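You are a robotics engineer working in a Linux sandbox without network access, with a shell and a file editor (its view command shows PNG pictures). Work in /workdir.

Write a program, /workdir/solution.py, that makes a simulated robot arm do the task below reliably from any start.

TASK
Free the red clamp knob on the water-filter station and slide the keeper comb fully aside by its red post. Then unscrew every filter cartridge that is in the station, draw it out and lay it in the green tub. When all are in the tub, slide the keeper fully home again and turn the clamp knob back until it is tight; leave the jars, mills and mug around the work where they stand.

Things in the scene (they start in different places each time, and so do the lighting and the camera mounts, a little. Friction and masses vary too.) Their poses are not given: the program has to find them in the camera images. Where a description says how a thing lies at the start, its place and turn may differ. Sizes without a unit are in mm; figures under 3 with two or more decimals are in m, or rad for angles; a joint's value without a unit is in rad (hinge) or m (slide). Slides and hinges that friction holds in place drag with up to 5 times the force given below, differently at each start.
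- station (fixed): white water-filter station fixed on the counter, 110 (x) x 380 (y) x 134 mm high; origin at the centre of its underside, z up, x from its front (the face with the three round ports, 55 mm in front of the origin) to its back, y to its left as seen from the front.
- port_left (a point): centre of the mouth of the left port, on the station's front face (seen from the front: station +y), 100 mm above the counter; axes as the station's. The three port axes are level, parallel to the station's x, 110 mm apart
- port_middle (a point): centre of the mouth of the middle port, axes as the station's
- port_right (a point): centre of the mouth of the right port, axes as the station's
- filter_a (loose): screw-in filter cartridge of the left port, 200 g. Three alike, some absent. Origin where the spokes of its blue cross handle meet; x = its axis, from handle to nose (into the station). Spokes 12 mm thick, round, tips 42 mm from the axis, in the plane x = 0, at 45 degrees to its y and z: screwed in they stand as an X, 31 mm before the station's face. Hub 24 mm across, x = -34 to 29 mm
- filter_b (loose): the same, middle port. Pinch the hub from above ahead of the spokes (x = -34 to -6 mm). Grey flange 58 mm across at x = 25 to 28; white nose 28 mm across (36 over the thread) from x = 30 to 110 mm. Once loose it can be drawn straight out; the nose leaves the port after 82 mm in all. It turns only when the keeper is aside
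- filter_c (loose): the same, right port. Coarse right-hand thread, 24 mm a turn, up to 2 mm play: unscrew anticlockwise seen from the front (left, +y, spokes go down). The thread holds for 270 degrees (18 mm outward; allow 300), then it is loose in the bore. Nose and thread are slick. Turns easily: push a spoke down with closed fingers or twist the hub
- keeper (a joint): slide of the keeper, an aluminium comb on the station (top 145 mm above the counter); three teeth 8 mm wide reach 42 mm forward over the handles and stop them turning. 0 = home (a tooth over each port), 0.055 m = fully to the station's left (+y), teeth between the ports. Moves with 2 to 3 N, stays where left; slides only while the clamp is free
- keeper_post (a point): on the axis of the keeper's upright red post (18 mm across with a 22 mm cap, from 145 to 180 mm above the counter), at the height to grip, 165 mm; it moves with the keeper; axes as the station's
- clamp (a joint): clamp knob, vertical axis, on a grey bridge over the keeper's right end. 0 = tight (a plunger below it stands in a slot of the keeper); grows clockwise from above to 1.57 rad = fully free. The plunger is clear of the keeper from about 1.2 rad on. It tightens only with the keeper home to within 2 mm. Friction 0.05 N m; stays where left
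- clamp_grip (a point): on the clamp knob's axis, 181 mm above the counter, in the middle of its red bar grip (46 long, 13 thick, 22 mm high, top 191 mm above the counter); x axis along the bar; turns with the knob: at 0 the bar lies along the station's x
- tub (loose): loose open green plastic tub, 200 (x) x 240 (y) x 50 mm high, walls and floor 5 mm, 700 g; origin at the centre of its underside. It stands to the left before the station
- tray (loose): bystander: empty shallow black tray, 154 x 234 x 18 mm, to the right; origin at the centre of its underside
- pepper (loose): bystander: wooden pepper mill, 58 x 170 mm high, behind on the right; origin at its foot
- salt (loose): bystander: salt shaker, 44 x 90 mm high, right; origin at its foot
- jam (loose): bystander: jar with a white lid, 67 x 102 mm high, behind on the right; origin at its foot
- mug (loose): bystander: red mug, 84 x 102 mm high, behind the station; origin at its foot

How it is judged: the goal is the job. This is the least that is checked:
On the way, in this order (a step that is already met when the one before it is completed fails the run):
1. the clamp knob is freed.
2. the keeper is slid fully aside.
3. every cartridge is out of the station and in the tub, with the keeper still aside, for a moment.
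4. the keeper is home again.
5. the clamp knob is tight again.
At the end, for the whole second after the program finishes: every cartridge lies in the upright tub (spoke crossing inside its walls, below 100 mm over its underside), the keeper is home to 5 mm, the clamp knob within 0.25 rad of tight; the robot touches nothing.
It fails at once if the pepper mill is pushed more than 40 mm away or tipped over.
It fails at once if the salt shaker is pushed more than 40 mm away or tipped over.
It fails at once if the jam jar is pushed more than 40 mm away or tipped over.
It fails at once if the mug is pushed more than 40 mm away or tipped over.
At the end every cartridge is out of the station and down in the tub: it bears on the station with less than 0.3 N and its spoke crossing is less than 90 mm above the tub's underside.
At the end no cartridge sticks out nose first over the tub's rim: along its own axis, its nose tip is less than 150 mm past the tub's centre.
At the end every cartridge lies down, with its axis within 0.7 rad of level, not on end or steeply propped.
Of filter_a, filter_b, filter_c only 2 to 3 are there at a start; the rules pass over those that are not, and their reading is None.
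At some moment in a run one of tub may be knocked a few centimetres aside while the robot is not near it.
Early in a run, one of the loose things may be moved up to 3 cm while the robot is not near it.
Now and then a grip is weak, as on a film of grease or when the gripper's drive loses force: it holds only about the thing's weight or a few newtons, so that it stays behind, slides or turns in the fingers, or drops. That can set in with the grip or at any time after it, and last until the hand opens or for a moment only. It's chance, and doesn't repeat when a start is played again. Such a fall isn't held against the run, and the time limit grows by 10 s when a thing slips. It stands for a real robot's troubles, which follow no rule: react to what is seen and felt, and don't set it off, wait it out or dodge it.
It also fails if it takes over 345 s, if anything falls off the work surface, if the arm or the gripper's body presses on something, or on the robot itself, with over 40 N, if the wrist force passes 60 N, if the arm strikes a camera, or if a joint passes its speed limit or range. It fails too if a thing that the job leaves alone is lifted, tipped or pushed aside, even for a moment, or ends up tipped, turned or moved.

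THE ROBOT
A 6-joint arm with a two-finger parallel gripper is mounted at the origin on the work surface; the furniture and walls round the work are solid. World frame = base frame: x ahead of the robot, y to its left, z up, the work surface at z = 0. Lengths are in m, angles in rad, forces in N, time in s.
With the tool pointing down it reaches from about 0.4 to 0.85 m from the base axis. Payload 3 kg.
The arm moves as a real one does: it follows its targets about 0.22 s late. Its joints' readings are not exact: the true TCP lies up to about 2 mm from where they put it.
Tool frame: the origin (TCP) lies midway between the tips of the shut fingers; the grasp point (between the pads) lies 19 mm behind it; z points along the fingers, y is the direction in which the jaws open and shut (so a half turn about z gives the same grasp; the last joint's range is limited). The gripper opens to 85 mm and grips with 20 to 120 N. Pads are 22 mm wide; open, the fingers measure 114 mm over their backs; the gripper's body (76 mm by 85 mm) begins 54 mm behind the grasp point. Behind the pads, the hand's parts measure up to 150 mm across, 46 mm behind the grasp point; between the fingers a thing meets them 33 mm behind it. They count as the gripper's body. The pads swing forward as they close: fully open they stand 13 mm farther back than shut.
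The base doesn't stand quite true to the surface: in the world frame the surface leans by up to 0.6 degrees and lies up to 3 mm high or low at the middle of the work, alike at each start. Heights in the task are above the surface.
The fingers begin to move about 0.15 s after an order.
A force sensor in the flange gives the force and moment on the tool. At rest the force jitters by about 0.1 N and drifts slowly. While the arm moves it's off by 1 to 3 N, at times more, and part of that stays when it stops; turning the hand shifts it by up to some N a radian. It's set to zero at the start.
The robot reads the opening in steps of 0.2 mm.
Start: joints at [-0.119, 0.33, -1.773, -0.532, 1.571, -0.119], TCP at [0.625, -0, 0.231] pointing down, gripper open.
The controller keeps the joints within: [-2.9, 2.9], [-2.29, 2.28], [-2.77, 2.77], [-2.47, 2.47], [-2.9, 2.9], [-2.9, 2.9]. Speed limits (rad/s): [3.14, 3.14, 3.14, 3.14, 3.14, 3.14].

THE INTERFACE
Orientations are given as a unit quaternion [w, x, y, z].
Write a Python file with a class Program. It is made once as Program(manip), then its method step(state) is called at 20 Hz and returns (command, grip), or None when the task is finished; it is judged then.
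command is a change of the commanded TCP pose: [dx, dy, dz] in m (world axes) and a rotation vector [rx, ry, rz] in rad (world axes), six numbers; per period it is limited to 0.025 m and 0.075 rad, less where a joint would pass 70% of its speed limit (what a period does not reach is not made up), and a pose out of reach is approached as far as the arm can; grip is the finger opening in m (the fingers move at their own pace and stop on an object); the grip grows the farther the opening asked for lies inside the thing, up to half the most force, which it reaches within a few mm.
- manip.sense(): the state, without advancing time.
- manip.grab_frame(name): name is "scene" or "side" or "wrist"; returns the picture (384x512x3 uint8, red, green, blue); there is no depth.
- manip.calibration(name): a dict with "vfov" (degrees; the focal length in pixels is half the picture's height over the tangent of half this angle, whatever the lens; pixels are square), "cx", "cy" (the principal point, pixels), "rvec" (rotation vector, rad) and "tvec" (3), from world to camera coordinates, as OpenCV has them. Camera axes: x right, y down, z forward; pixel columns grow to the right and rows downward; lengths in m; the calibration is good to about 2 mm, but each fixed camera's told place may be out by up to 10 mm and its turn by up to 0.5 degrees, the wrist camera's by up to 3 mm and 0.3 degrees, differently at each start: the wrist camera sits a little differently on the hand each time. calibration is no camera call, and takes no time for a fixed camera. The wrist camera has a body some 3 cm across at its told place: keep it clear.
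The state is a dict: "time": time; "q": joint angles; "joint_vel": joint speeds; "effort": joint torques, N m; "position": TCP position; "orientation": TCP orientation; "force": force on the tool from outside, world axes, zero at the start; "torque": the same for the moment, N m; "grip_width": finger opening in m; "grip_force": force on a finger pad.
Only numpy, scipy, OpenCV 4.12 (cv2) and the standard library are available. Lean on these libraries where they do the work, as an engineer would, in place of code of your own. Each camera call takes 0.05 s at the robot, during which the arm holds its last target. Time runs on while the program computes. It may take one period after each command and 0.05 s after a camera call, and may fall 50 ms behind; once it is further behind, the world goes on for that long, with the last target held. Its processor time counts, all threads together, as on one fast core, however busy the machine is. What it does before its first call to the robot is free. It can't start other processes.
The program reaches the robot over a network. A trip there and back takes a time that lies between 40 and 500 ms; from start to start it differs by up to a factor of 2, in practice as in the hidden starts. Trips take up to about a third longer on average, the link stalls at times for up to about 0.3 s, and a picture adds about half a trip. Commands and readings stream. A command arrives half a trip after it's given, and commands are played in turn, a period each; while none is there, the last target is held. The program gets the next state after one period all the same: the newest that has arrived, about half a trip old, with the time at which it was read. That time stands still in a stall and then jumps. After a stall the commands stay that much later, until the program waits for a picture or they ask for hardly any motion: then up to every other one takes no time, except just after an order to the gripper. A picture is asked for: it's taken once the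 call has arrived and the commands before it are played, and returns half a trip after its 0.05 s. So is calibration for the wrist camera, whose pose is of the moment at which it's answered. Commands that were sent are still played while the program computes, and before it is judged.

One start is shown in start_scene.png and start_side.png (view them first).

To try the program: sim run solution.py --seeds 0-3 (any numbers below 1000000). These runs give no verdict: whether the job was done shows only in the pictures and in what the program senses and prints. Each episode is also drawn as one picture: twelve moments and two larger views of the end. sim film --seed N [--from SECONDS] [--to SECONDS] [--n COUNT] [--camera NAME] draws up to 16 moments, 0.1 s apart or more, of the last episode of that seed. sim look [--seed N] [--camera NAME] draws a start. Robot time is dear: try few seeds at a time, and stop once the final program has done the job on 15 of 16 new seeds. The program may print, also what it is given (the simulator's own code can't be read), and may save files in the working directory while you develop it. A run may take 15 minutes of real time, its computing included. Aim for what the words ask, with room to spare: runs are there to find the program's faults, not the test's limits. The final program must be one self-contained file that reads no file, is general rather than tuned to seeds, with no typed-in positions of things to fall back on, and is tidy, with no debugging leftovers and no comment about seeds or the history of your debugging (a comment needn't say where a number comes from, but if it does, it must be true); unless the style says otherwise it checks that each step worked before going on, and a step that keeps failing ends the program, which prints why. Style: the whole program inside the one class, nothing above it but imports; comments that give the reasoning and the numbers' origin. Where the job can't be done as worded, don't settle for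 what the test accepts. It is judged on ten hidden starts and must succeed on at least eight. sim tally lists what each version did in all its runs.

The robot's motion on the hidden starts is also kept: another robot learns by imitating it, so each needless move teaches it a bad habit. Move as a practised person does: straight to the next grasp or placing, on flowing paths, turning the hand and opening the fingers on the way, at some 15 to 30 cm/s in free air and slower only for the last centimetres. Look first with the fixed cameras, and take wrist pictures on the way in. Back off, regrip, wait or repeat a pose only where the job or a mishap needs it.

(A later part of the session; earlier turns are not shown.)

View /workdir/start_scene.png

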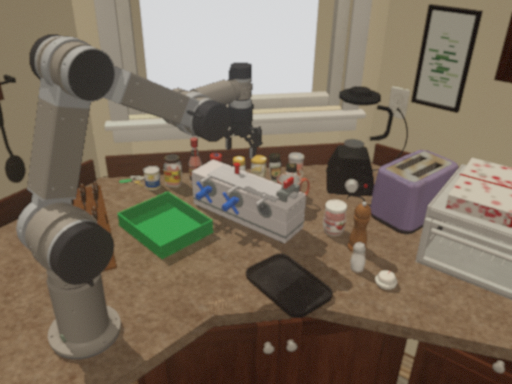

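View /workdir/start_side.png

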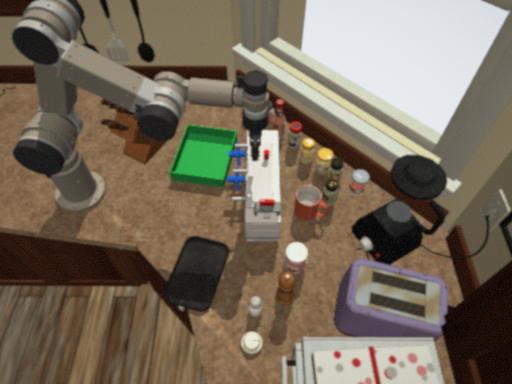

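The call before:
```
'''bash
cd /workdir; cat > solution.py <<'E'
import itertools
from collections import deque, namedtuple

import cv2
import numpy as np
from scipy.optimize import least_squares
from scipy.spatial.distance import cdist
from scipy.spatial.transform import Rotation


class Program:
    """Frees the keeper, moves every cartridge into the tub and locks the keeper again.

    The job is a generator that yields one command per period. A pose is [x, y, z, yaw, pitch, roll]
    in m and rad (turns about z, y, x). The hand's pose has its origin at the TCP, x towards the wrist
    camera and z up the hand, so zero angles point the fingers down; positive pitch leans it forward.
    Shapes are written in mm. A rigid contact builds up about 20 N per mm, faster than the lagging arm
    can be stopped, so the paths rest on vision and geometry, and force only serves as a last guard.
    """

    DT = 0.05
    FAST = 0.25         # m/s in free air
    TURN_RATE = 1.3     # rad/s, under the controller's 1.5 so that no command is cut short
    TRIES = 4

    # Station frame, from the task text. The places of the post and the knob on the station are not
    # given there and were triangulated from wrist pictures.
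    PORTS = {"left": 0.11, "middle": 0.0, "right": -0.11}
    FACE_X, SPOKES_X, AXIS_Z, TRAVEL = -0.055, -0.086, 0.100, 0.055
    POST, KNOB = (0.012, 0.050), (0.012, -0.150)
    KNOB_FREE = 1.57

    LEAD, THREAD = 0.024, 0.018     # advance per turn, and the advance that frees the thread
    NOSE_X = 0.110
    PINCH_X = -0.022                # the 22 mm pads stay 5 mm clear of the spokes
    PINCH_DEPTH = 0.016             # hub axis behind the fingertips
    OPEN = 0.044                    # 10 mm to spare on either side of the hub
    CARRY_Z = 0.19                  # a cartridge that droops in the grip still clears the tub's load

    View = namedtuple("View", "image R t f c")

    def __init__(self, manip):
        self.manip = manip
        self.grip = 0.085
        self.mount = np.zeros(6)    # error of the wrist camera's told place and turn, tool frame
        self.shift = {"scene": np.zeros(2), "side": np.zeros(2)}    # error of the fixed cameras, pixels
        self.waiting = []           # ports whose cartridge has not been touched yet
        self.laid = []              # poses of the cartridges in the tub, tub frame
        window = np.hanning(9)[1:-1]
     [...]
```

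View /workdir/m.png

```text
0.26 ['left', 'middle', 'right'] [665.6, 27.8, 0.8, 4.2, 0.0, -0.0] [452.1, 189.5, 0.8, 2.7, 0.0, 0.0]
0.23 ['left', 'right'] [669.5, -3.4, 1.2, -8.3, -0.0, -0.1] [409.4, 169.0, 0.9, -11.1, 0.0, 0.0]
0.22 ['left', 'middle', 'right'] [653.3, -6.0, 1.5, 0.5, -0.1, -0.1] [400.1, 159.4, 0.8, -25.9, 0.0, 0.0]
0.22 ['middle', 'right'] [658.4, -2.4, 1.2, -7.2, -0.1, -0.2] [479.6, 208.9, 0.3, -1.7, 0.0, 0.0]
0.22 ['middle', 'right'] [678.3, 12.0, 0.7, -7.2, 0.0, -0.1] [414.1, 390.1, 0.3, 12.3, 0.0, 0.0]
0.21 ['left', 'middle', 'right'] [666.6, 1.0, 1.3, -2.7, -0.1, -0.1] [430.0, 159.9, 0.8, -7.9, 0.0, 0.0]
0.21 ['middle', 'right'] [674.6, 30.9, 0.6, -4.3, 0.0, -0.1] [469.6, 154.6, 0.5, -17.7, 0.0, 0.0]
0.23 ['left', 'middle', 'right'] [668.5, 36.9, 0.7, -4.9, 0.0, -0.1] [422.2, 382.3, 0.2, 28.8, 0.0, 0.0]
0.026 fit_cartridge [551.9, 9.9, 98.7, -6.2, -0.7, 1.2]
[-107.2, -1.6, 97.6, 1.0, -0.7, 1.4]
0.213 find_cartridge [550.6, 9.7, 95.0, -5.8, -4.7, 0.2]
[-108.4, -1.9, 94.0, 1.4, -4.6, 0.4]
[19.8, -1.5, 10.9, 1.0, -0.7, 1.2]
0.023 seen_in_hand [17.9, -1.0, 6.0, 0.5, -3.4, -0.8]
0.011 fit_tub [479.4, 209.8, 0.3, -1.0, 0.0, 0.0]
0.013 fit_tub [479.4, 209.8, 0.3, -1.0, 0.0, 0.0]
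0.017 fit_tub [479.4, 209.8, 0.3, -1.0, 0.0, 0.0]
0.016 fit_tub [479.4, 209.8, 0.3, -1.0, 0.0, 0.0]
0.003 plan_lay [[438.0, 272.7, 61.2, -2.1, 25.4, -8.9], [434.3, 272.8, 51.0, -2.1, 25.4, -8.9], [453.6, 272.1, 50.2, -1.0, 17.2, -9.3]]
0.186 find_cartridge [444.3, 290.5, 36.7, -0.4, 5.3, 45.1]
[-38.5, 78.0, 36.7, 1.7, 5.3, 45.1]
0.008 plan_lay [[435.7, 208.8, 61.2, -2.1, 25.4, -8.9], [432.0, 208.8, 51.0, -2.1, 25.4, -8.9], [451.3, 208.1, 50.2, -1.0, 17.2, -9.3]]
0.013 choose_grasp [417.4, 290.6, 23.2, -0.4, 0.0, 0.0]
```

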